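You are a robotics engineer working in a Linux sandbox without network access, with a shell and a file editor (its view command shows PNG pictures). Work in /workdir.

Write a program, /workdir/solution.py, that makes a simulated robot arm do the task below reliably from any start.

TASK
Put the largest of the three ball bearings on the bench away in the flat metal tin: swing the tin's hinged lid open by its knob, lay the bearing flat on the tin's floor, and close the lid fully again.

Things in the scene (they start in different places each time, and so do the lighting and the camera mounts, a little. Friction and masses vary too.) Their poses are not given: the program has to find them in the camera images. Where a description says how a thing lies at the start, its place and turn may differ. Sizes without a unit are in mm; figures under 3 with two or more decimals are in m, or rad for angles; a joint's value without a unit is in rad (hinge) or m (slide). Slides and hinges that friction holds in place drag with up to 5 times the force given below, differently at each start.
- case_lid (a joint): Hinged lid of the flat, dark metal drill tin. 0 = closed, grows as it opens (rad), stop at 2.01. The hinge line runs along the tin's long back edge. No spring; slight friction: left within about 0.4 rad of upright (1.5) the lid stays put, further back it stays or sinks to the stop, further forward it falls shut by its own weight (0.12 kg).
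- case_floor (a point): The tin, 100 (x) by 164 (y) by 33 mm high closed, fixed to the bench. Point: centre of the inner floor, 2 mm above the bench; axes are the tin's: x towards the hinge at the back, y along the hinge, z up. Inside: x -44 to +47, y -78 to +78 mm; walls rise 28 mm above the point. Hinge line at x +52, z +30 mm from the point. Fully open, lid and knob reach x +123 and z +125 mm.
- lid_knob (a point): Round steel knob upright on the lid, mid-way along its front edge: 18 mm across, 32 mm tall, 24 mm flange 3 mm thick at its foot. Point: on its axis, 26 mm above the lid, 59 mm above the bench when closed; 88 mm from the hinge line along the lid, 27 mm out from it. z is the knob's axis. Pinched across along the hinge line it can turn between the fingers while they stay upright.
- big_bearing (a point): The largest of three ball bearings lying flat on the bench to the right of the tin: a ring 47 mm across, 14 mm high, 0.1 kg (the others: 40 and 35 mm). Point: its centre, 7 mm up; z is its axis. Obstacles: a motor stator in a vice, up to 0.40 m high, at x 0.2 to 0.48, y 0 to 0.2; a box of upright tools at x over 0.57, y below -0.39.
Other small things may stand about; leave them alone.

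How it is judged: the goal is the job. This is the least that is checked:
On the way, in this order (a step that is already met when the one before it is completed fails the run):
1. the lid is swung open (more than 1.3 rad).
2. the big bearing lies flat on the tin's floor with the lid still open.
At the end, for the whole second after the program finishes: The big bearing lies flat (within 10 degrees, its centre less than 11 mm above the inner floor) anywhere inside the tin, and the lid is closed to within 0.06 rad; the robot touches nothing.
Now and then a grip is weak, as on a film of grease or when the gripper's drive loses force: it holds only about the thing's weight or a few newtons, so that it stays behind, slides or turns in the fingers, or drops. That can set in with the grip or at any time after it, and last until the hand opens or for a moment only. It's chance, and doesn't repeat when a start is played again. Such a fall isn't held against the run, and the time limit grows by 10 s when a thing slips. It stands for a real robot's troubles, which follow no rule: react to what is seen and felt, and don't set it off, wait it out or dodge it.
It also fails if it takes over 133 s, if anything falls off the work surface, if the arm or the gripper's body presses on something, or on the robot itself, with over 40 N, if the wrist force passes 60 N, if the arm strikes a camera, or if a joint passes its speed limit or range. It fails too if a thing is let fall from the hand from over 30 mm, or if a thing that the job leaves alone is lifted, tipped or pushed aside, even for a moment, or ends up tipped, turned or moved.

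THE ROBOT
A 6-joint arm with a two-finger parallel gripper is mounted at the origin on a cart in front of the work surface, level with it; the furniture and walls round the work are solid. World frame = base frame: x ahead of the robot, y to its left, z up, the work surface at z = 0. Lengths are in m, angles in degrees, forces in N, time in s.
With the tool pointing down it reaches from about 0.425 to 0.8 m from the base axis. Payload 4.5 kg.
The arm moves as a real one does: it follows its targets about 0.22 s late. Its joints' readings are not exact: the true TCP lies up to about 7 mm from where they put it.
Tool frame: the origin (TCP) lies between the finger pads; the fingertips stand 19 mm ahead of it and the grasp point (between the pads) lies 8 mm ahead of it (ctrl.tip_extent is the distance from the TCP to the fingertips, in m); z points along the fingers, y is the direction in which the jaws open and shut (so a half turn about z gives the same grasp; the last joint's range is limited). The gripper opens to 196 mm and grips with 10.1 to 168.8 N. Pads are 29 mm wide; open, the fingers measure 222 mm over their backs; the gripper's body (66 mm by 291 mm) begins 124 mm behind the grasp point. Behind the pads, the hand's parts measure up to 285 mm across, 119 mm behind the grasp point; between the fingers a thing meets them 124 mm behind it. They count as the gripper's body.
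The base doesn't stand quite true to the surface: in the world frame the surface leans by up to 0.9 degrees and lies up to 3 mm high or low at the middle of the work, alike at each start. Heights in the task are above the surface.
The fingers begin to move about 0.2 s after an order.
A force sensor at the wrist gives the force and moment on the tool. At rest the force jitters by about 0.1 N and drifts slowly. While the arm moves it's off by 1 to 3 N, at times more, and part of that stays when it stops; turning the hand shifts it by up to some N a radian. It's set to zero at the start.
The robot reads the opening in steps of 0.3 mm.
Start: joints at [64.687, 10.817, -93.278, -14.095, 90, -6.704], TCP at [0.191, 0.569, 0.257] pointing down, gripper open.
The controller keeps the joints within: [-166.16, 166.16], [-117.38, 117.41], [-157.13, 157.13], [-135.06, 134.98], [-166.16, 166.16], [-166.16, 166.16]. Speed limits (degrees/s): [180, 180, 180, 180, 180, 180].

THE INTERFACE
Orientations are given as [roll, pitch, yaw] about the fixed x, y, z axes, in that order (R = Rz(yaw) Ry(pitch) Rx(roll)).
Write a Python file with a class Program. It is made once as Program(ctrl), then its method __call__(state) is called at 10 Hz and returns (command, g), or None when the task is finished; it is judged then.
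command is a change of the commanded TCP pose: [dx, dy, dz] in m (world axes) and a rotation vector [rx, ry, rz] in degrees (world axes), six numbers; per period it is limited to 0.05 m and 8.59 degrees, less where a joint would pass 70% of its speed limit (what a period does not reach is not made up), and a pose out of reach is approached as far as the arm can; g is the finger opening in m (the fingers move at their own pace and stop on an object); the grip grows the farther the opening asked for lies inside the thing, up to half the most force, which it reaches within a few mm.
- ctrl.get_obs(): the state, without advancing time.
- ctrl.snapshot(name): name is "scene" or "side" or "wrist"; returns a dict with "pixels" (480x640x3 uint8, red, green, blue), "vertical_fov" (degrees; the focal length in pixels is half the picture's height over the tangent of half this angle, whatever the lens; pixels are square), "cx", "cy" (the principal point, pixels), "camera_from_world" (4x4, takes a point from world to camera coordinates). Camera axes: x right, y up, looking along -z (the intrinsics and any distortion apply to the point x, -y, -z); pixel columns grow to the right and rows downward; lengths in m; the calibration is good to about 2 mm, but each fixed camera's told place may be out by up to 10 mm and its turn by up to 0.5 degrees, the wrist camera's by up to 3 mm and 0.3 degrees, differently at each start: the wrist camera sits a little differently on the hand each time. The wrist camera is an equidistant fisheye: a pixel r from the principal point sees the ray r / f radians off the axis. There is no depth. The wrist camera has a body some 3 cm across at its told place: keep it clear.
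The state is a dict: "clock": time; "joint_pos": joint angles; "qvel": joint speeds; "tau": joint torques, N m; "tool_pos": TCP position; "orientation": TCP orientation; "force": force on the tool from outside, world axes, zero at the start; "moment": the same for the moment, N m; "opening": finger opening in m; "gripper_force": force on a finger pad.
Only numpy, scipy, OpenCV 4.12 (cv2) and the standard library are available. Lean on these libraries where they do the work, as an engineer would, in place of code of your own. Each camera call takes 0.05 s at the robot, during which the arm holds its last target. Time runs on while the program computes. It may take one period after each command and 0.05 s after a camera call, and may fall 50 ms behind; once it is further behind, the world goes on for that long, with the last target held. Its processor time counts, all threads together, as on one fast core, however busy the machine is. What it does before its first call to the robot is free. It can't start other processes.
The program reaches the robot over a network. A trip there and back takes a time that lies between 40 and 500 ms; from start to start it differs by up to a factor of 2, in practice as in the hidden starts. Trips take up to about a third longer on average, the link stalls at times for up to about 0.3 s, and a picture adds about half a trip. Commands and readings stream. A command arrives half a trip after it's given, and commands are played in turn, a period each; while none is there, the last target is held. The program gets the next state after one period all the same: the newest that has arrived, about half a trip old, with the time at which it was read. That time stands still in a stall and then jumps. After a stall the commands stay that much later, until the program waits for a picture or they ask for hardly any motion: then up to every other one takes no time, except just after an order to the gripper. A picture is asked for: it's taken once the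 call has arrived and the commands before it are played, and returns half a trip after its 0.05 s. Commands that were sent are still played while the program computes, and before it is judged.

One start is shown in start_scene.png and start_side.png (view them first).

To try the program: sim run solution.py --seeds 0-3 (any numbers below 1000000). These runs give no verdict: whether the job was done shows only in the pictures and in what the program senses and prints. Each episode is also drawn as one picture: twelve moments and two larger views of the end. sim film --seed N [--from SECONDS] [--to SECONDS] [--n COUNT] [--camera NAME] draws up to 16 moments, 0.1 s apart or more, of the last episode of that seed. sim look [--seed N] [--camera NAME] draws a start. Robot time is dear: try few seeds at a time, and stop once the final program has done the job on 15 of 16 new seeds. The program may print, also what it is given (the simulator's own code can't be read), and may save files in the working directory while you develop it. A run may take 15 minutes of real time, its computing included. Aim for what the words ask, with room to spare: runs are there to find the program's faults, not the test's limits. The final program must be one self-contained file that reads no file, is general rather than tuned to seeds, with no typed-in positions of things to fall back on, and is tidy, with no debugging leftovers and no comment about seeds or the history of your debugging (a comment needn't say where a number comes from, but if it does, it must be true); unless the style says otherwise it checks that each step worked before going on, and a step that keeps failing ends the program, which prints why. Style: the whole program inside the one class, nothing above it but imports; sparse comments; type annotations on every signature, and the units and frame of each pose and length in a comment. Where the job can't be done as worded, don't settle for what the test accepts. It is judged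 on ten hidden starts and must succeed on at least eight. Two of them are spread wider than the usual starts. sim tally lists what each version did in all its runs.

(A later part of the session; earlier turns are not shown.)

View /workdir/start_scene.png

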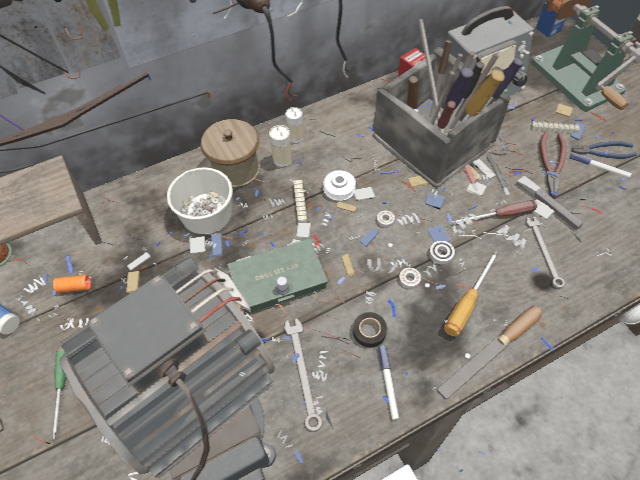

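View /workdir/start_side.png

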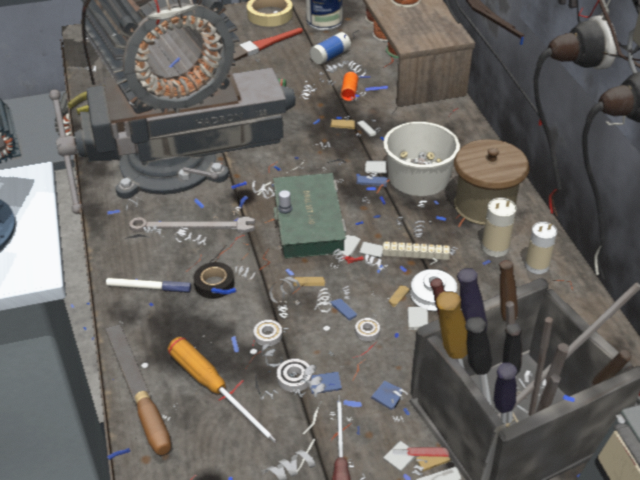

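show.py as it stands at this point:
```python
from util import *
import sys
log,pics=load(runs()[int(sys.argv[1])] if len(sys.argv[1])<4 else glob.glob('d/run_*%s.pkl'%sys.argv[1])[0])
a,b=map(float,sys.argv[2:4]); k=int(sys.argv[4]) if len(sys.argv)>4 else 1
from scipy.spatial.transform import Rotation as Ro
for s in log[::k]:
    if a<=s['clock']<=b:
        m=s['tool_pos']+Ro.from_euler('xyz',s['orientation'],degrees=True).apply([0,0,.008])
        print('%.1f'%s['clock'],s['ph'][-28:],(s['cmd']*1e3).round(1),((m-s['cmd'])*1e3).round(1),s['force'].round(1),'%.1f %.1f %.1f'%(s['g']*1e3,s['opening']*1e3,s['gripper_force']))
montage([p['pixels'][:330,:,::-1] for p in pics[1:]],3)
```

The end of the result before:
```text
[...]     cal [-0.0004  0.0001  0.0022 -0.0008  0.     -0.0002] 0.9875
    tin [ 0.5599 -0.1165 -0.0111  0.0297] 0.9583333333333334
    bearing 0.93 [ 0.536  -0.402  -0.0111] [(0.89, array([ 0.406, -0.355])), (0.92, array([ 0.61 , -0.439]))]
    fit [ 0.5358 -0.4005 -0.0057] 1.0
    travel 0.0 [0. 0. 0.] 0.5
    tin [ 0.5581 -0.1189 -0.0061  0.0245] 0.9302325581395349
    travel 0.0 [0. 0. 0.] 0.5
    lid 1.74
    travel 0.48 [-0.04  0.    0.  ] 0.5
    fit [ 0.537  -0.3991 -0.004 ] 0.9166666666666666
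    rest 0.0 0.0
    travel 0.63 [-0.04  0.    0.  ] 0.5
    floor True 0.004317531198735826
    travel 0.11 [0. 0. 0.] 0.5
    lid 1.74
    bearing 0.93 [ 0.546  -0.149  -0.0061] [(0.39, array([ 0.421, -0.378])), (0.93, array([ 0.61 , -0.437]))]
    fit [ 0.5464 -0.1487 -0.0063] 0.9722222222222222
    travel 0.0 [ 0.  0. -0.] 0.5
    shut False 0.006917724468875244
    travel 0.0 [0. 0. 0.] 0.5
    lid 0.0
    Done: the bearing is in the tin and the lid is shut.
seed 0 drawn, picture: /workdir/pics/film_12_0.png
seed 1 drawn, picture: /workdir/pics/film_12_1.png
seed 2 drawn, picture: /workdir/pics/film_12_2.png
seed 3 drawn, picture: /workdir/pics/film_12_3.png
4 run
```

View /workdir/pics/film_12_1.png

```bash
cd /workdir; python3 show.py 735837 26 63 3 | cut -c1-130;  python3 show.py 086691 28 42 2 | cut -c1-130
```

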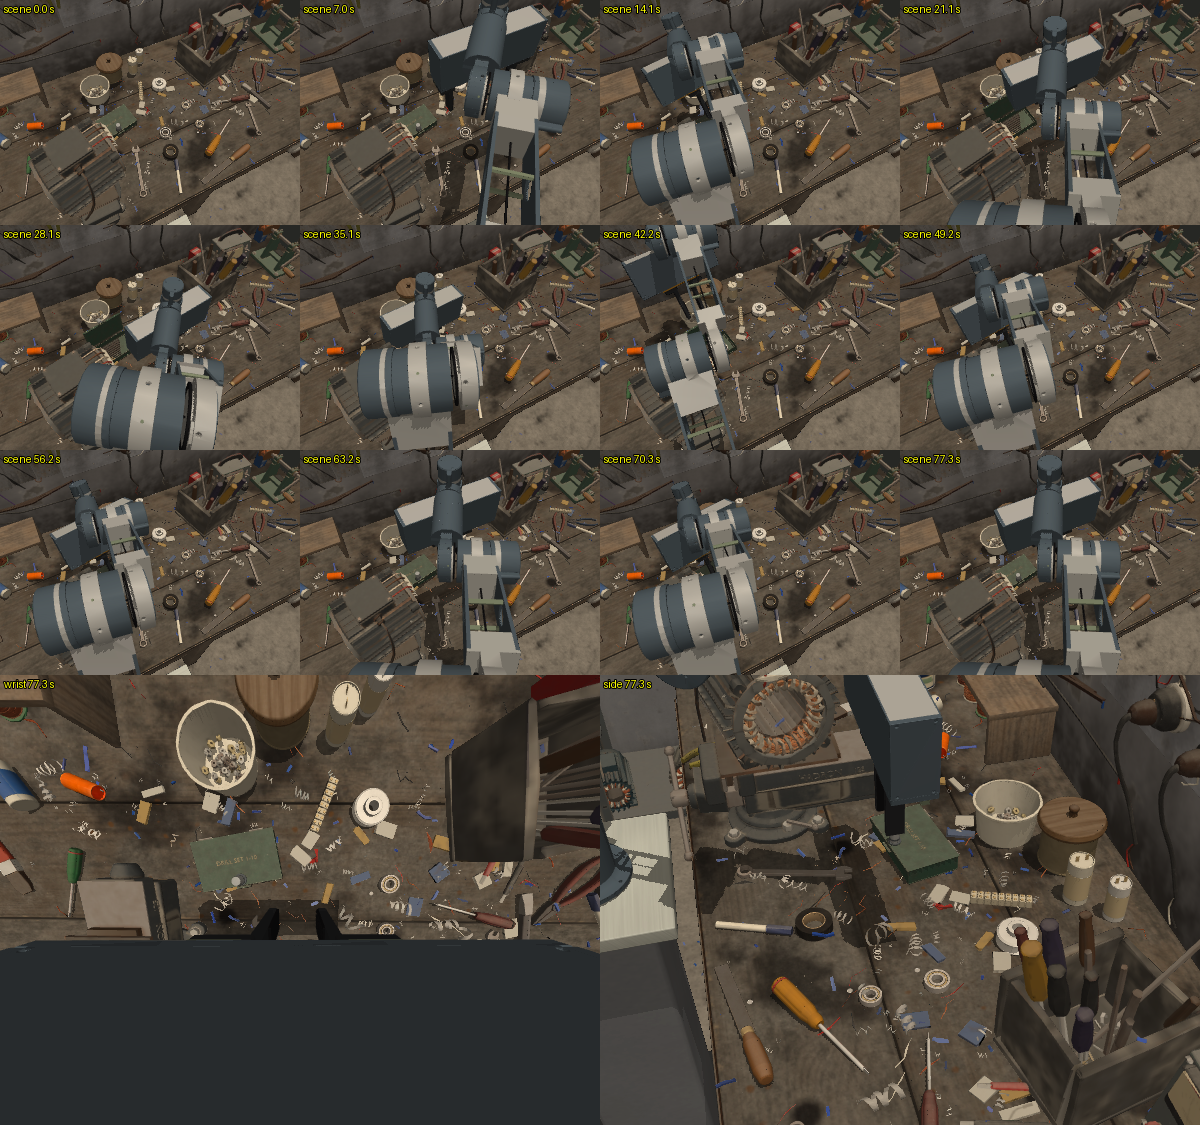

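```text
26.1 aring/_place/_travel/_follow [ 527.1 -317.9   54.2] [ 34.8 -42.   -2.2] [ 0.4 -2.8 -0.9] 46.1 46.6 15.7
26.4 aring/_place/_travel/_follow [ 502.3 -268.2   54.2] [ 46.7 -77.5   0.1] [ 1.  -4.2 -0.9] 46.1 46.6 15.7
26.7 aring/_place/_travel/_follow [ 495.4 -224.    54.2] [ 26.  -83.3   0.4] [-0.4 -1.8 -1.3] 46.1 46.6 15.7
26.9 aring/_place/_travel/_follow [ 499.7 -189.2   54.2] [  5.3 -82.6   0.4] [-0.3 -1.6 -1.7] 46.1 46.6 15.7
27.3 aring/_place/_travel/_follow [ 507.9 -165.1   54.2] [-11.7 -55.4   0.3] [ 0.8 -0.5 -2.1] 46.1 46.6 15.7
27.6 aring/_place/_travel/_follow [ 514.1 -151.8   54.2] [-15.4 -43.3   0.4] [ 0.3 -0.8 -1. ] 46.1 46.6 15.7
27.9 _stow_bearing/_place/_settle [ 515.4 -149.2   54.2] [ -9.2 -20.7   0.5] [ 1.3 -1.4 -1. ] 46.1 46.6 15.7
28.2 _stow_bearing/_place/_settle [ 515.4 -149.2   54.2] [-2.7 -5.4  1.3] [ 0.8 -1.3 -1.3] 46.1 46.6 15.7
28.4 _stow_bearing/_place/_settle [ 515.4 -149.2   54.2] [-0.5 -0.9  0.8] [ 0.8 -1.  -0.9] 46.1 46.6 15.7
28.8 bearing/_place/_move/_follow [ 515.4 -149.2   48.8] [-0.   0.   5.8] [ 1.2 -1.  -1.2] 46.1 46.6 15.7
29.1 bearing/_place/_move/_follow [ 515.4 -149.2   28.6] [-0.   0.1 25.8] [ 1.2 -1.1 -0.9] 46.1 46.6 15.7
29.4 bearing/_place/_move/_follow [ 515.4 -149.2   17.2] [ 0.5 -0.1 30.6] [ 0.4 -1.  -0.9] 46.1 46.6 15.7
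29.7 _stow_bearing/_place/_settle [ 515.4 -149.2   17.2] [ 0.1  0.1 11.9] [ 1.1 -1.1 -2.1] 46.1 46.6 15.7
30.0 _stow_bearing/_place/_settle [ 515.4 -149.2   17.2] [0.  0.1 1.6] [ 1.  -0.8 -1.3] 46.1 46.6 15.7
30.1 _stow_bearing/_place/_settle [ 515.4 -149.2   17.2] [0.1 0.1 0.7] [ 0.8 -1.1 -0.9] 46.1 46.6 15.7
30.6 ow_bearing/_place/_feel_down [ 515.4 -149.2   16.7] [0.1 0.1 0.9] [ 1.  -1.1 -1. ] 46.1 46.6 15.7
30.9 ow_bearing/_place/_feel_down [ 515.4 -149.2   16.1] [0.1 0.1 1.5] [ 1.  -1.  -0.8] 46.1 46.6 15.7
31.2 ow_bearing/_place/_feel_down [ 515.4 -149.2   15.4] [0.1 0.2 1.5] [ 1.1 -1.1 -0.9] 46.1 46.6 15.7
31.5 ow_bearing/_place/_feel_down [ 515.4 -149.2   14.9] [0.1 0.1 1.5] [ 1.2 -1.1 -0.9] 46.1 46.6 15.7
31.8 ow_bearing/_place/_feel_down [ 515.4 -149.2   14.2] [0.1 0.2 1.5] [ 1.2 -1.  -1. ] 46.1 46.6 15.7
32.1 ow_bearing/_place/_feel_down [ 515.4 -149.2   13.7] [0.1 0.1 1.5] [ 1.2 -1.  -0.9] 46.1 46.6 15.7
32.4 ow_bearing/_place/_feel_down [ 515.4 -149.2   13. ] [0.1 0.1 1.5] [ 1.1 -0.9 -0.9] 46.1 46.6 15.7
32.7 ow_bearing/_place/_feel_down [ 515.4 -149.2   12.4] [0.1 0.1 1.5] [ 1.  -1.1 -0.2] 46.1 46.6 15.7
33.0 _stow_bearing/_release [ 515.4 -149.2   13.8] [ 0.5 -0.  -0. ] [-0.3 -0.5  5.2] 54.0 46.6 15.8
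33.3 _stow_bearing/_release [ 515.4 -149.2   13.8] [ 0.8 -0.2 -0.1] [-0.6 -0.1  8. ] 54.0 46.6 15.8
33.6 _stow_bearing/_move/_follow [ 515.4 -149.2   17.2] [-0.3  0.3 -4. ] [ 0.7 -0.9 -0. ] 54.0 53.6 0.0
33.9 _stow_bearing/_move/_follow [ 515.4 -149.2   51.3] [ -0.1   0.2 -37.3] [ 0.8 -1.1  0.2] 54.0 53.9 0.0
34.2 _inspect_tin/_travel/_follow [ 514.4 -151.1   66.2] [  0.6   2.3 -42.4] [ 0.6 -1.5 -1.5] 54.0 53.9 0.0
34.5 _inspect_tin/_travel/_follow [ 500.2 -176.4   98.8] [ 15.7  27.2 -44.1] [ 1.1 -1.   1.2] 54.0 53.9 0.0
34.8 _inspect_tin/_travel/_follow [ 478.5 -215.1  148.7] [ 33.5  60.4 -77.7] [ 1.8 -0.  -0.7] 54.0 53.9 0.0
35.1 _inspect_tin/_travel/_follow [ 464.3 -240.4  181.3] [ 32.8  57.4 -73.9] [ 2.1 -1.4 -0.7] 54.0 53.9 0.0
35.4 ing/_inspect_tin/_look/_wait [ 463.2 -242.3  183.7] [ 14.   23.  -29.6] [ 1.  -1.2  0.5] 54.0 53.9 0.0
35.7 d/_swing_lid/_travel/_follow [ 465.8 -240.9  183.2] [-0.5  1.6 -2.9] [ 0.9 -1.1  0.6] 48.0 53.9 0.0
36.5 d/_swing_lid/_travel/_follow [ 501.5 -221.1  176.5] [-38.2 -21.    7.6] [ 0.8 -0.8 -0.1] 48.0 53.9 0.0
36.8 d/_swing_lid/_travel/_follow [ 562.4 -187.4  164.9] [-88.1 -49.2  17.8] [ 0.4 -1.5  0.2] 48.0 48.1 0.0
37.1 d/_swing_lid/_travel/_follow [ 618.  -156.7  154.4] [-102.7  -58.4   21.1] [-0.1 -1.6  0. ] 48.0 48.1 0.0
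37.4 d/_swing_lid/_travel/_follow [ 640.3 -144.4  150.1] [-64.3 -38.1  14.4] [ 2.  -1.1 -0.5] 48.0 48.1 0.0
37.7 _shut_lid/_swing_lid/_settle [ 640.3 -144.4  150.1] [-15.5 -10.4   4.3] [ 2.4 -1.1 -0.2] 48.0 48.1 0.0
38.0 _shut_lid/_swing_lid/_settle [ 640.3 -144.4  150.1] [-1.4 -1.2  0.8] [ 0.8 -0.7 -0.6] 48.0 48.1 0.0
38.3 lid/_swing_lid/_move/_follow [ 639.7 -144.2  148.5] [ 0.6 -0.3  2.2] [ 1.  -1.2 -0.5] 48.0 48.1 0.0
38.6 lid/_swing_lid/_move/_follow [ 632.1 -142.7  129.2] [ 8.2 -1.6 21.3] [ 1.  -1.4 -0.5] 48.0 48.1 0.0
38.9 lid/_swing_lid/_move/_follow [ 624.6 -141.1  109.9] [13.6 -2.5 34.3] [ 1.3 -1.1  0.1] 48.0 48.1 0.0
39.2 _shut_lid/_swing_lid/_settle [ 623.9 -141.   108.3] [ 6.5 -0.3 15.9] [-0.1 -0.4 -1. ] 48.0 48.1 0.0
39.5 _shut_lid/_swing_lid/_settle [ 623.9 -141.   108.3] [1.  0.5 2.3] [ 0.2 -0.8 -0.9] 48.0 48.1 0.0
39.8 _shut_lid/_swing_lid/_grip [ 623.9 -141.   108.3] [0.2 0.2 0.6] [ 0.8 -0.8 -0.1] 17.1 48.1 0.0
40.1 _shut_lid/_swing_lid/_grip [ 623.9 -141.   108.3] [0.1 0.1 0.4] [ 0.8 -0.7 -0.2] 17.1 48.1 0.0
40.4 _shut_lid/_swing_lid/_grip [ 623.9 -141.   108.3] [0.1 0.1 0.4] [ 0.8 -0.7 -0.2] 17.1 24.3 0.0
40.7 t_lid/_swing_lid/_grip/_wait [ 623.9 -141.   108.3] [0.4 1.5 0.3] [1.5 6.5 0.9] 17.1 17.6 22.3
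41.0 _shut_lid/_swing_lid/_follow [ 621.5 -140.5  109.5] [ 2.9  1.  -0.9] [1.5 6.5 1. ] 17.1 17.6 22.3
41.3 _shut_lid/_swing_lid/_follow [ 614.1 -139.   112.6] [10.  -0.5 -3.8] [ 3.8  5.  -1.2] 17.1 17.6 22.4
41.6 _shut_lid/_swing_lid/_follow [ 601.8 -136.4  116. ] [18.9 -2.3 -5.8] [ 4.5  2.3 -4.5] 17.1 17.6 22.4
41.9 _shut_lid/_swing_lid/_follow [ 585.5 -133.1  117.8] [26.3 -3.9 -4.7] [ 4.6  2.1 -6.4] 17.1 17.6 22.6
42.2 _shut_lid/_swing_lid/_follow [ 566.6 -129.2  116. ] [32.3 -5.1 -0.3] [  5.5   2.6 -10.3] 17.1 17.6 23.0
42.5 _shut_lid/_swing_lid/_follow [ 547.3 -125.2  109.7] [34.5 -5.7  6.5] [  7.   1. -17.] 17.1 17.6 23.9
42.8 _shut_lid/_swing_lid/_follow [ 530.1 -121.7   99.4] [34.1 -5.7 14.2] [ 12.6  -0.2 -23.9] 17.1 17.6 24.2
43.1 _shut_lid/_swing_lid/_follow [ 516.7 -118.9   86.8] [28.7 -4.8 20.3] [ 17.   -1.8 -22.8] 17.1 17.6 23.6
43.4 _shut_lid/_swing_lid/_follow [ 507.6 -117.    74.2] [22.5 -3.7 23.4] [ 16.5  -1.5 -14.6] 17.1 17.6 23.2
43.7 _shut_lid/_swing_lid/_follow [ 502.3 -115.9   64.2] [15.5 -2.4 21.7] [12.9 -0.7 -6.7] 17.1 17.6 23.1
44.0 _shut_lid/_swing_lid/_follow [ 499.8 -115.4   58.3] [ 9.4 -1.3 15.8] [10.8 -0.5 -2.6] 17.1 17.6 23.1
44.3 _shut_lid/_swing_lid/_settle [ 499.4 -115.3   57.1] [ 5.6 -0.6  9.3] [10.3  0.1 -2. ] 17.1 17.6 23.2
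44.6 _shut_lid/_swing_lid/_settle [ 499.4 -115.3   57.1] [ 3.5 -0.2  4.5] [ 9.7 -0.1 -0.7] 17.1 17.6 23.2
44.9 _shut_lid/_swing_lid/_settle [ 499.4 -115.3   57.1] [ 2.9 -0.1  3.1] [ 9.3  0.3 -0.3] 17.1 17.6 23.2
45.2 _shut_lid/_swing_lid/_settle [ 499.4 -115.3   57.1] [ 2.9 -0.1  2.9] [ 9.3  0.1 -0.4] 17.1 17.6 23.2
45.5 _shut_lid/_swing_lid/_settle [ 499.4 -115.3   57.1] [ 2.9 -0.1  2.9] [ 9.3  0.  -0.5] 17.1 17.6 23.2
45.8 _shut_lid/_swing_lid/_settle [ 499.4 -115.3   57.1] [ 2.9 -0.1  2.9] [ 9.3 -0.  -0.4] 17.1 17.6 23.2
46.1 _shut_lid/_swing_lid/_settle [ 499.4 -115.3   57.1] [ 2.9 -0.1  2.9] [ 9.2 -0.  -0.3] 17.1 17.6 23.2
46.4 _shut_lid/_swing_lid/_settle [ 499.4 -115.3   57.1] [ 2.9 -0.1  2.9] [ 9.3  0.1 -0.4] 17.1 17.6 23.2
46.7 _shut_lid/_swing_lid/_settle [ 499.4 -115.3   57.1] [ 2.9 -0.1  2.9] [ 9.2 -0.  -0.3] 17.1 17.6 23.2
47.0 ut_lid/_swing_lid/_feel_down [ 499.4 -115.3   57.1] [ 2.9 -0.1  2.9] [ 9.3  0.1 -0.4] 17.1 17.6 23.2
47.3 ut_lid/_swing_lid/_feel_down [ 499.4 -115.3   57.1] [ 2.9 -0.1  2.9] [ 9.2  0.1 -0.4] 17.1 17.6 23.2
47.6 ut_lid/_swing_lid/_feel_down [ 499.4 -115.3   57.1] [ 2.9 -0.1  2.9] [ 9.3 -0.  -0.3] 17.1 17.6 23.2
47.9 ut_lid/_swing_lid/_feel_down [ 499.4 -115.3   57.1] [ 2.9 -0.1  2.9] [ 9.3 -0.  -0.4] 17.1 17.6 23.2
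48.2 ut_lid/_swing_lid/_feel_down [ 499.4 -115.3   57.1] [ 2.9 -0.1  2.9] [ 9.3 -0.1 -0.3] 17.1 17.6 23.2
48.5 ut_lid/_swing_lid/_feel_down [ 499.4 -115.3   57.1] [ 2.9 -0.1  2.9] [ 9.3  0.  -0.4] 17.1 17.6 23.2
48.8 ut_lid/_swing_lid/_feel_down [ 499.4 -115.3   57.1] [ 2.9 -0.1  2.9] [ 9.3  0.  -0.4] 17.1 17.6 23.2
49.1 ut_lid/_swing_lid/_feel_down [ 499.4 -115.3   57.1] [ 2.9 -0.1  2.9] [ 9.4  0.  -0.3] 17.1 17.6 23.2
49.4 ut_lid/_swing_lid/_feel_down [ 499.4 -115.3   57.1] [ 2.9 -0.1  2.9] [ 9.4  0.1 -0.3] 17.1 17.6 23.2
49.7 ut_lid/_swing_lid/_feel_down [ 499.4 -115.3   57.1] [ 2.9 -0.1  2.9] [ 9.3  0.1 -0.3] 17.1 17.6 23.2
50.0 ut_lid/_swing_lid/_feel_down [ 499.4 -115.3   57.1] [ 2.9 -0.1  2.9] [ 9.3 -0.  -0.3] 17.1 17.6 23.2
50.3 ut_lid/_swing_lid/_feel_down [ 499.4 -115.3   57.1] [ 2.9 -0.1  2.9] [ 9.4  0.1 -0.3] 17.1 17.6 23.2
50.6 ut_lid/_swing_lid/_feel_down [ 499.4 -115.3   57.1] [ 2.9 -0.1  2.9] [ 9.4  0.1 -0.5] 17.1 17.6 23.2
50.9 ut_lid/_swing_lid/_feel_down [ 499.4 -115.3   57.1] [ 2.9 -0.1  2.9] [ 9.3  0.1 -0.3] 17.1 17.6 23.2
51.2 ut_lid/_swing_lid/_feel_down [ 499.4 -115.3   57.1] [ 2.9 -0.1  2.9] [ 9.4  0.  -0.3] 17.1 17.6 23.2
51.5 ut_lid/_swing_lid/_feel_down [ 499.4 -115.3   57.1] [ 2.9 -0.1  2.9] [ 9.4  0.1 -0.4] 17.1 17.6 23.2
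51.8 ut_lid/_swing_lid/_feel_down [ 499.4 -115.3   57.1] [ 2.9 -0.1  2.9] [ 9.4  0.1 -0.3] 17.1 17.6 23.2
52.1 ut_lid/_swing_lid/_feel_down [ 499.4 -115.3   57.1] [ 2.9 -0.1  2.9] [ 9.4  0.1 -0.4] 17.1 17.6 23.2
52.4 ut_lid/_swing_lid/_feel_down [ 499.4 -115.3   57.1] [ 2.9 -0.1  2.9] [ 9.3  0.  -0.3] 17.1 17.6 23.2
52.7 ut_lid/_swing_lid/_feel_down [ 499.4 -115.3   57.1] [ 2.9 -0.1  2.9] [ 9.4  0.  -0.5] 17.1 17.6 23.2
53.0 ut_lid/_swing_lid/_feel_down [ 499.4 -115.3   57.1] [ 2.9 -0.1  2.9] [ 9.3  0.  -0.4] 17.1 17.6 23.2
53.3 ut_lid/_swing_lid/_feel_down [ 499.4 -115.3   57.1] [ 2.9 -0.1  2.9] [ 9.4 -0.  -0.4] 17.1 17.6 23.2
53.6 ut_lid/_swing_lid/_feel_down [ 499.4 -115.3   57.1] [ 2.9 -0.1  2.9] [ 9.4 -0.  -0.4] 17.1 17.6 23.2
53.9 ut_lid/_swing_lid/_feel_down [ 499.4 -115.3   57.1] [ 2.9 -0.1  2.9] [ 9.4 -0.  -0.4] 17.1 17.6 23.2
54.2 ut_lid/_swing_lid/_feel_down [ 499.4 -115.3   57.1] [ 2.9 -0.1  2.9] [ 9.4  0.  -0.5] 17.1 17.6 23.2
54.5 ut_lid/_swing_lid/_feel_down [ 499.4 -115.3   57.1] [ 2.9 -0.1  2.9] [ 9.4  0.1 -0.5] 17.1 17.6 23.2
54.8 ut_lid/_swing_lid/_feel_down [ 499.4 -115.3   57.1] [ 2.9 -0.1  2.9] [ 9.4 -0.  -0.3] 17.1 17.6 23.2
55.1 ut_lid/_swing_lid/_feel_down [ 499.4 -115.3   57.1] [ 2.9 -0.1  2.9] [ 9.4 -0.1 -0.4] 17.1 17.6 23.2
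55.4 ut_lid/_swing_lid/_feel_down [ 499.4 -115.3   57.1] [ 2.9 -0.1  2.9] [ 9.3 -0.  -0.3] 17.1 17.6 23.2
55.7 ut_lid/_swing_lid/_feel_down [ 499.4 -115.3   57.1] [ 2.9 -0.1  2.9] [ 9.4  0.  -0.4] 17.1 17.6 23.2
56.0 shut_lid/_swing_lid/_release [ 499.4 -115.3   57.1] [ 2.9 -0.1  2.9] [ 9.3 -0.1 -0.4] 48.0 17.6 23.2
56.3 shut_lid/_swing_lid/_release [ 499.4 -115.3   57.1] [ 2.9 -0.1  2.9] [ 9.4  0.  -0.4] 48.0 17.6 23.2
56.6 shut_lid/_swing_lid/_release [ 499.4 -115.3   57.1] [ 0.8 -0.5  1.7] [ 0.4 -0.9 -0.5] 48.0 34.6 0.0
56.9 lid/_swing_lid/_move/_follow [ 507.6 -117.    78. ] [ -8.1   1.4 -20.3] [ 0.6 -1.1 -0.2] 48.0 48.1 0.0
57.2 lid/_swing_lid/_move/_follow [ 515.8 -118.7   98.9] [-16.9   3.3 -40.9] [ 0.1 -1.  -1.1] 48.0 48.1 0.0
57.5 _inspect_tin/_travel/_follow [ 508.1 -136.8  111.3] [  0.1  19.  -31.7] [ 1.3 -1.5  0. ] 48.0 48.1 0.0
57.8 _inspect_tin/_travel/_follow [ 489.5 -180.5  141.3] [ 25.   61.3 -44. ] [ 0.6 -0.2 -0.8] 48.0 48.1 0.0
58.1 _inspect_tin/_travel/_follow [ 470.9 -224.2  171.3] [ 36.   84.3 -57.2] [ 1.7  0.3 -0.6] 48.0 48.1 0.0
58.4 _inspect_tin/_travel/_follow [ 463.2 -242.3  183.7] [ 26.7  60.7 -41.3] [ 0.7 -0.3  0.8] 48.0 48.1 0.0
58.7 lid/_inspect_tin/_look/_wait [ 463.2 -242.3  183.7] [  8.9  19.5 -12.8] [-0.3 -0.9  0.5] 48.0 48.1 0.0
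59.5 d/_swing_lid/_travel/_follow [ 466.9 -234.   178.4] [-3.6 -8.   5.7] [ 1.1 -0.7 -0.3] 48.0 48.1 0.0
59.8 d/_swing_lid/_travel/_follow [ 483.7 -196.7  154.1] [-20.2 -45.   30. ] [ 0.3 -1.1  0. ] 48.0 48.1 0.0
60.1 d/_swing_lid/_travel/_follow [ 504.7 -150.   123.7] [-33.1 -74.4  49.1] [ 0.4 -2.3  0.1] 48.0 48.1 0.0
60.4 d/_swing_lid/_travel/_follow [ 517.6 -121.4  105. ] [-28.5 -65.4  43. ] [ 0.7 -1.1 -0. ] 48.0 48.1 0.0
60.7 _shut_lid/_swing_lid/_settle [ 518.6 -119.3  103.7] [-10.1 -24.   15.8] [ 1.5 -0.4 -0.9] 48.0 48.1 0.0
61.0 _shut_lid/_swing_lid/_settle [ 518.6 -119.3  103.7] [-1.2 -2.7  2.1] [ 2.  -0.9 -0.4] 48.0 48.1 0.0
61.3 lid/_swing_lid/_move/_follow [ 517.9 -119.1  102.1] [ 0.6 -0.4  2.2] [ 1.1 -1.3 -0.6] 48.0 48.1 0.0
61.6 lid/_swing_lid/_move/_follow [ 510.  -117.5   83. ] [ 8.6 -1.7 21.2] [ 0.8 -1.1 -0.5] 48.0 48.1 0.0
61.9 lid/_swing_lid/_move/_follow [ 502.1 -115.9   63.8] [14.9 -2.8 35.6] [ 1.6 -0.6  0.2] 48.0 48.1 0.0
62.2 _shut_lid/_swing_lid/_settle [ 501.4 -115.7   62.2] [ 7.  -0.8 16.7] [ 0.9 -1.3 -0.1] 48.0 48.1 0.0
62.5 _shut_lid/_swing_lid/_settle [ 501.4 -115.7   62.2] [0.9 0.1 2.3] [ 0.5 -1.  -0.6] 48.0 48.1 0.0
62.8 _shut_lid/_swing_lid/_grip [ 501.4 -115.7   62.2] [0.2 0.1 0.6] [ 0.5 -1.2 -0.4] 17.1 48.1 0.0
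28.1 tow_bearing/_pick/_feel_down [ 537.  -399.1   14. ] [ 1.3 -3.   4.3] [-18.   10.9  22.3] 63.0 63.0 0.0
28.3 tow_bearing/_pick/_feel_down [ 537.  -399.1   14. ] [ 1.3 -3.   4.2] [-18.1  10.8  22.3] 63.0 63.0 0.0
28.5 tow_bearing/_pick/_feel_down [ 537.  -399.1   14. ] [ 1.3 -3.   4.2] [-18.   10.9  22.3] 63.0 63.0 0.0
28.7 tow_bearing/_pick/_feel_down [ 537.  -399.1   14. ] [ 1.3 -3.   4.2] [-17.9  10.9  22.3] 63.0 63.0 0.0
28.9 tow_bearing/_pick/_feel_down [ 537.  -399.1   14. ] [ 1.3 -3.   4.2] [-17.9  10.9  22.3] 63.0 63.0 0.0
29.1 tow_bearing/_pick/_feel_down [ 537.  -399.1   14. ] [ 1.3 -3.   4.2] [-18.   10.8  22.3] 63.0 63.0 0.0
29.3 tow_bearing/_pick/_feel_down [ 537.  -399.1   14. ] [ 1.3 -3.   4.2] [-17.9  10.9  22.3] 63.0 63.0 0.0
29.5 tow_bearing/_pick/_feel_down [ 537.  -399.1   14. ] [ 1.3 -3.   4.3] [-18.   10.8  22.3] 63.0 63.0 0.0
29.7 tow_bearing/_pick/_feel_down [ 537.  -399.1   14. ] [ 1.3 -3.   4.3] [-17.9  10.9  22.3] 63.0 63.0 0.0
29.9 tow_bearing/_pick/_feel_down [ 537.  -399.1   14. ] [ 1.3 -3.   4.2] [-17.9  11.   22.4] 63.0 63.0 0.0
30.1 tow_bearing/_pick/_feel_down [ 537.  -399.1   14. ] [ 1.3 -3.   4.2] [-18.   10.8  22.4] 63.0 63.0 0.0
30.3 tow_bearing/_pick/_feel_down [ 537.  -399.1   14. ] [ 1.3 -3.   4.2] [-17.9  10.9  22.5] 63.0 63.0 0.0
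30.5 tow_bearing/_pick/_feel_down [ 537.  -399.1   14. ] [ 1.3 -3.   4.2] [-17.7  10.8  22.4] 63.0 63.0 0.0
30.7 tow_bearing/_pick/_feel_down [ 537.  -399.1   14. ] [ 1.3 -3.   4.2] [-17.6  10.8  22.3] 63.0 63.0 0.0
30.9 tow_bearing/_pick/_feel_down [ 537.  -399.1   14. ] [ 1.3 -3.   4.3] [-17.6  10.8  22.3] 63.0 63.0 0.0
31.1 tow_bearing/_pick/_feel_down [ 537.  -399.1   14. ] [ 1.3 -3.   4.3] [-17.6  10.8  22.3] 63.0 63.0 0.0
31.3 tow_bearing/_pick/_feel_down [ 537.  -399.1   14. ] [ 1.3 -3.   4.2] [-17.6  10.8  22.3] 63.0 63.0 0.0
31.5 tow_bearing/_pick/_feel_down [ 537.  -399.1   14. ] [ 1.3 -3.   4.2] [-17.6  10.8  22.2] 63.0 63.0 0.0
31.7 tow_bearing/_pick/_feel_down [ 537.  -399.1   14. ] [ 1.3 -3.   4.2] [-17.6  10.8  22.3] 63.0 63.0 0.0
31.9 tow_bearing/_pick/_feel_down [ 537.  -399.1   14. ] [ 1.3 -3.   4.2] [-17.6  10.8  22.3] 63.0 63.0 0.0
32.1 tow_bearing/_pick/_feel_down [ 537.  -399.1   14. ] [ 1.3 -3.   4.2] [-17.6  10.9  22.3] 63.0 63.0 0.0
32.3 tow_bearing/_pick/_feel_down [ 537.  -399.1   14. ] [ 1.3 -3.   4.2] [-17.7  10.8  22.3] 63.0 63.0 0.0
32.5 tow_bearing/_pick/_feel_down [ 537.  -399.1   14. ] [ 1.3 -3.   4.2] [-17.5  10.8  22.2] 63.0 63.0 0.0
32.7 tow_bearing/_pick/_feel_down [ 537.  -399.1   14. ] [ 1.3 -3.   4.3] [-17.6  10.7  22.3] 63.0 63.0 0.0
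32.9 tow_bearing/_pick/_feel_down [ 537.  -399.1   14. ] [ 1.3 -3.   4.2] [-17.7  10.8  22.3] 63.0 63.0 0.0
33.1 tow_bearing/_pick/_feel_down [ 537.  -399.1   14. ] [ 1.3 -3.   4.2] [-17.6  10.8  22.3] 63.0 63.0 0.0
33.3 tow_bearing/_pick/_feel_down [ 537.  -399.1   14. ] [ 1.3 -3.   4.2] [-17.6  10.8  22.3] 63.0 63.0 0.0
33.5 tow_bearing/_pick/_feel_down [ 537.  -399.1   14. ] [ 1.3 -3.   4.2] [-17.7  10.8  22.3] 63.0 63.0 0.0
33.7 tow_bearing/_pick/_feel_down [ 537.  -399.1   14. ] [ 1.3 -3.   4.3] [-17.6  10.8  22.3] 63.0 63.0 0.0
33.9 tow_bearing/_pick/_feel_down [ 537.  -399.1   14. ] [ 1.3 -3.   4.2] [-17.7  10.8  22.2] 63.0 63.0 0.0
34.1 tow_bearing/_pick/_feel_down [ 537.  -399.1   14. ] [ 1.3 -3.   4.2] [-17.7  10.7  22.3] 63.0 63.0 0.0
34.3 tow_bearing/_pick/_feel_down [ 537.  -399.1   14. ] [ 1.3 -3.   4.2] [-17.6  10.8  22.3] 63.0 63.0 0.0
34.5 tow_bearing/_pick/_feel_down [ 537.  -399.1   14. ] [ 1.3 -3.   4.2] [-17.6  10.7  22.3] 63.0 63.0 0.0
34.7 _stow_bearing/_pick/_grip [ 537.  -399.1   14. ] [ 1.3 -3.   4.2] [-17.6  10.7  22.3] 46.1 63.0 0.0
34.9 _stow_bearing/_pick/_grip [ 537.  -399.1   14. ] [ 1.3 -3.   4.2] [-17.6  10.8  22.3] 46.1 63.0 0.0
35.1 _stow_bearing/_pick/_grip [ 537.  -399.1   14. ] [ 1.3 -3.   4.3] [-17.6  10.8  22.3] 46.1 63.0 0.0
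35.3 _stow_bearing/_pick/_grip [ 537.  -399.1   14. ] [ 1.3 -3.   4.3] [-17.6  10.8  22.3] 46.1 63.0 0.0
35.5 _stow_bearing/_pick/_grip [ 537.  -399.1   14. ] [ 1.3 -3.1  4.2] [-16.    8.5  21.8] 46.1 47.2 0.1
35.6 ow_bearing/_pick/_grip/_wait [ 537.  -399.1   14. ] [ 1.3 -3.1  4.2] [-15.8   8.3  21.4] 46.1 46.3 10.2
35.9 _stow_bearing/_place/_follow [ 537.  -399.1   24.5] [ 1.3 -3.1 -6.2] [-15.7   8.3  21.5] 46.1 46.3 10.3
36.1 _stow_bearing/_place/_follow [ 537.  -399.1   45.4] [  1.3  -3.1 -27.2] [-15.7   8.3  21.5] 46.1 46.3 10.3
36.3 _stow_bearing/_place/_follow [ 537.  -399.1   55.9] [  1.3  -3.1 -37.7] [-15.7   8.3  21.5] 46.1 46.3 10.3
36.5 aring/_place/_travel/_follow [ 530.5 -387.6   55.9] [  6.5 -13.2 -37.1] [-2.6 -3.3  2.5] 46.1 46.3 10.3
36.7 aring/_place/_travel/_follow [ 515.2 -354.1   55.9] [ 21.1 -44.3 -25.3] [-0.5  0.3 -1.5] 46.1 46.3 10.3
36.9 aring/_place/_travel/_follow [ 502.9 -302.3   55.9] [ 34.2 -96.9  -6.7] [ 0.4 -0.7 -0.3] 46.1 46.3 10.3
37.1 aring/_place/_travel/_follow [ 505.6 -243.3   55.9] [  29.5 -152.1   -0.5] [ 0.9 -1.4 -1. ] 46.1 46.3 10.3
37.3 aring/_place/_travel/_follow [ 522.2 -192.8   55.9] [   2.3 -181.6    0.1] [ 0.7 -1.3 -1.1] 46.1 46.3 10.3
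37.5 aring/_place/_travel/_follow [ 539.8 -160.3   55.9] [ -28.3 -174.2    0.4] [ 0.1 -1.7 -0.7] 46.1 46.3 10.3
37.7 aring/_place/_travel/_follow [ 546.9 -149.2   55.9] [ -41.  -131.6    0.4] [-0.9 -0.8 -1.2] 46.1 46.3 10.3
37.9 _stow_bearing/_place/_settle [ 546.9 -149.2   55.9] [-34.8 -83.4   0.4] [-1.2  0.3 -1.5] 46.1 46.3 10.3
38.1 _stow_bearing/_place/_settle [ 546.9 -149.2   55.9] [-17.7 -33.7   0.7] [ 0.7  0.5 -1.6] 46.1 46.3 10.3
38.3 _stow_bearing/_place/_settle [ 546.9 -149.2   55.9] [-5.  -8.9  1.1] [ 0.6  0.7 -0.7] 46.1 46.3 10.3
38.5 _stow_bearing/_place/_settle [ 546.9 -149.2   55.9] [-0.8 -1.4  0.6] [ 0.2 -0.6 -1.4] 46.1 46.3 10.3
38.7 bearing/_place/_move/_follow [ 546.9 -149.2   54.5] [-0.1 -0.2  1.8] [ 0.2 -0.6 -1.3] 46.1 46.3 10.3
38.9 bearing/_place/_move/_follow [ 546.9 -149.2   44.5] [ 0.   0.1 11.8] [ 0.1 -0.7 -1.4] 46.1 46.3 10.3
39.1 bearing/_place/_move/_follow [ 546.9 -149.2   30.3] [ 0.1  0.1 26. ] [ 0.1 -0.6 -1.4] 46.1 46.3 10.3
39.3 bearing/_place/_move/_follow [ 546.9 -149.2   20.3] [-0.1  0.2 35.5] [ 0.  -0.2 -1.5] 46.1 46.3 10.3
39.5 _stow_bearing/_place/_settle [ 546.9 -149.2   18.9] [ 0.6 -0.1 32.6] [-0.1  0.  -1.3] 46.1 46.3 10.3
39.7 _stow_bearing/_place/_settle [ 546.9 -149.2   18.9] [ 0.2  0.1 21. ] [-0.2 -0.3 -0.9] 46.1 46.3 10.3
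39.9 _stow_bearing/_place/_settle [ 546.9 -149.2   18.9] [0.  0.1 8.6] [-0.6 -0.4 -1.9] 46.1 46.3 10.3
40.1 _stow_bearing/_place/_settle [ 546.9 -149.2   18.9] [-0.   0.1  2.1] [ 0.3 -0.4 -2.1] 46.1 46.3 10.3
40.3 ring/_place/_feel_down/_wait [ 546.9 -149.2   18.9] [0.1 0.1 0.8] [-0.1 -0.4 -1.5] 46.1 46.3 10.3
40.5 ow_bearing/_place/_feel_down [ 546.9 -149.2   18.4] [0.1 0.1 1. ] [-0.1 -0.6 -1.6] 46.1 46.3 10.3
40.7 ow_bearing/_place/_feel_down [ 546.9 -149.2   17.8] [0.1 0.1 1.5] [-0.1 -0.6 -1.5] 46.1 46.3 10.3
40.9 ow_bearing/_place/_feel_down [ 546.9 -149.2   17.8] [0.1 0.1 1.5] [-0.1 -0.5 -1.5] 46.1 46.3 10.3
41.1 ow_bearing/_place/_feel_down [ 546.9 -149.2   17.7] [0.1 0.1 1.5] [-0.2 -0.4 -1.4] 46.1 46.3 10.3
41.3 ow_bearing/_place/_feel_down [ 546.9 -149.2   17. ] [0.  0.1 1.5] [-0.1 -0.6 -1.5] 46.1 46.3 10.3
41.5 ow_bearing/_place/_feel_down [ 546.9 -149.2   16.9] [0.2 0.1 1.5] [-0.2 -0.4 -0.4] 46.1 46.3 10.3
41.7 ow_bearing/_place/_feel_down [ 546.9 -149.2   16.8] [0.2 0.1 1.5] [-0.5 -0.2  0.5] 46.1 46.3 10.3
41.9 _stow_bearing/_release [ 546.9 -149.2   18.3] [ 0.5 -0.1 -0.1] [-1.2  0.2  4.8] 54.0 46.3 10.4
```

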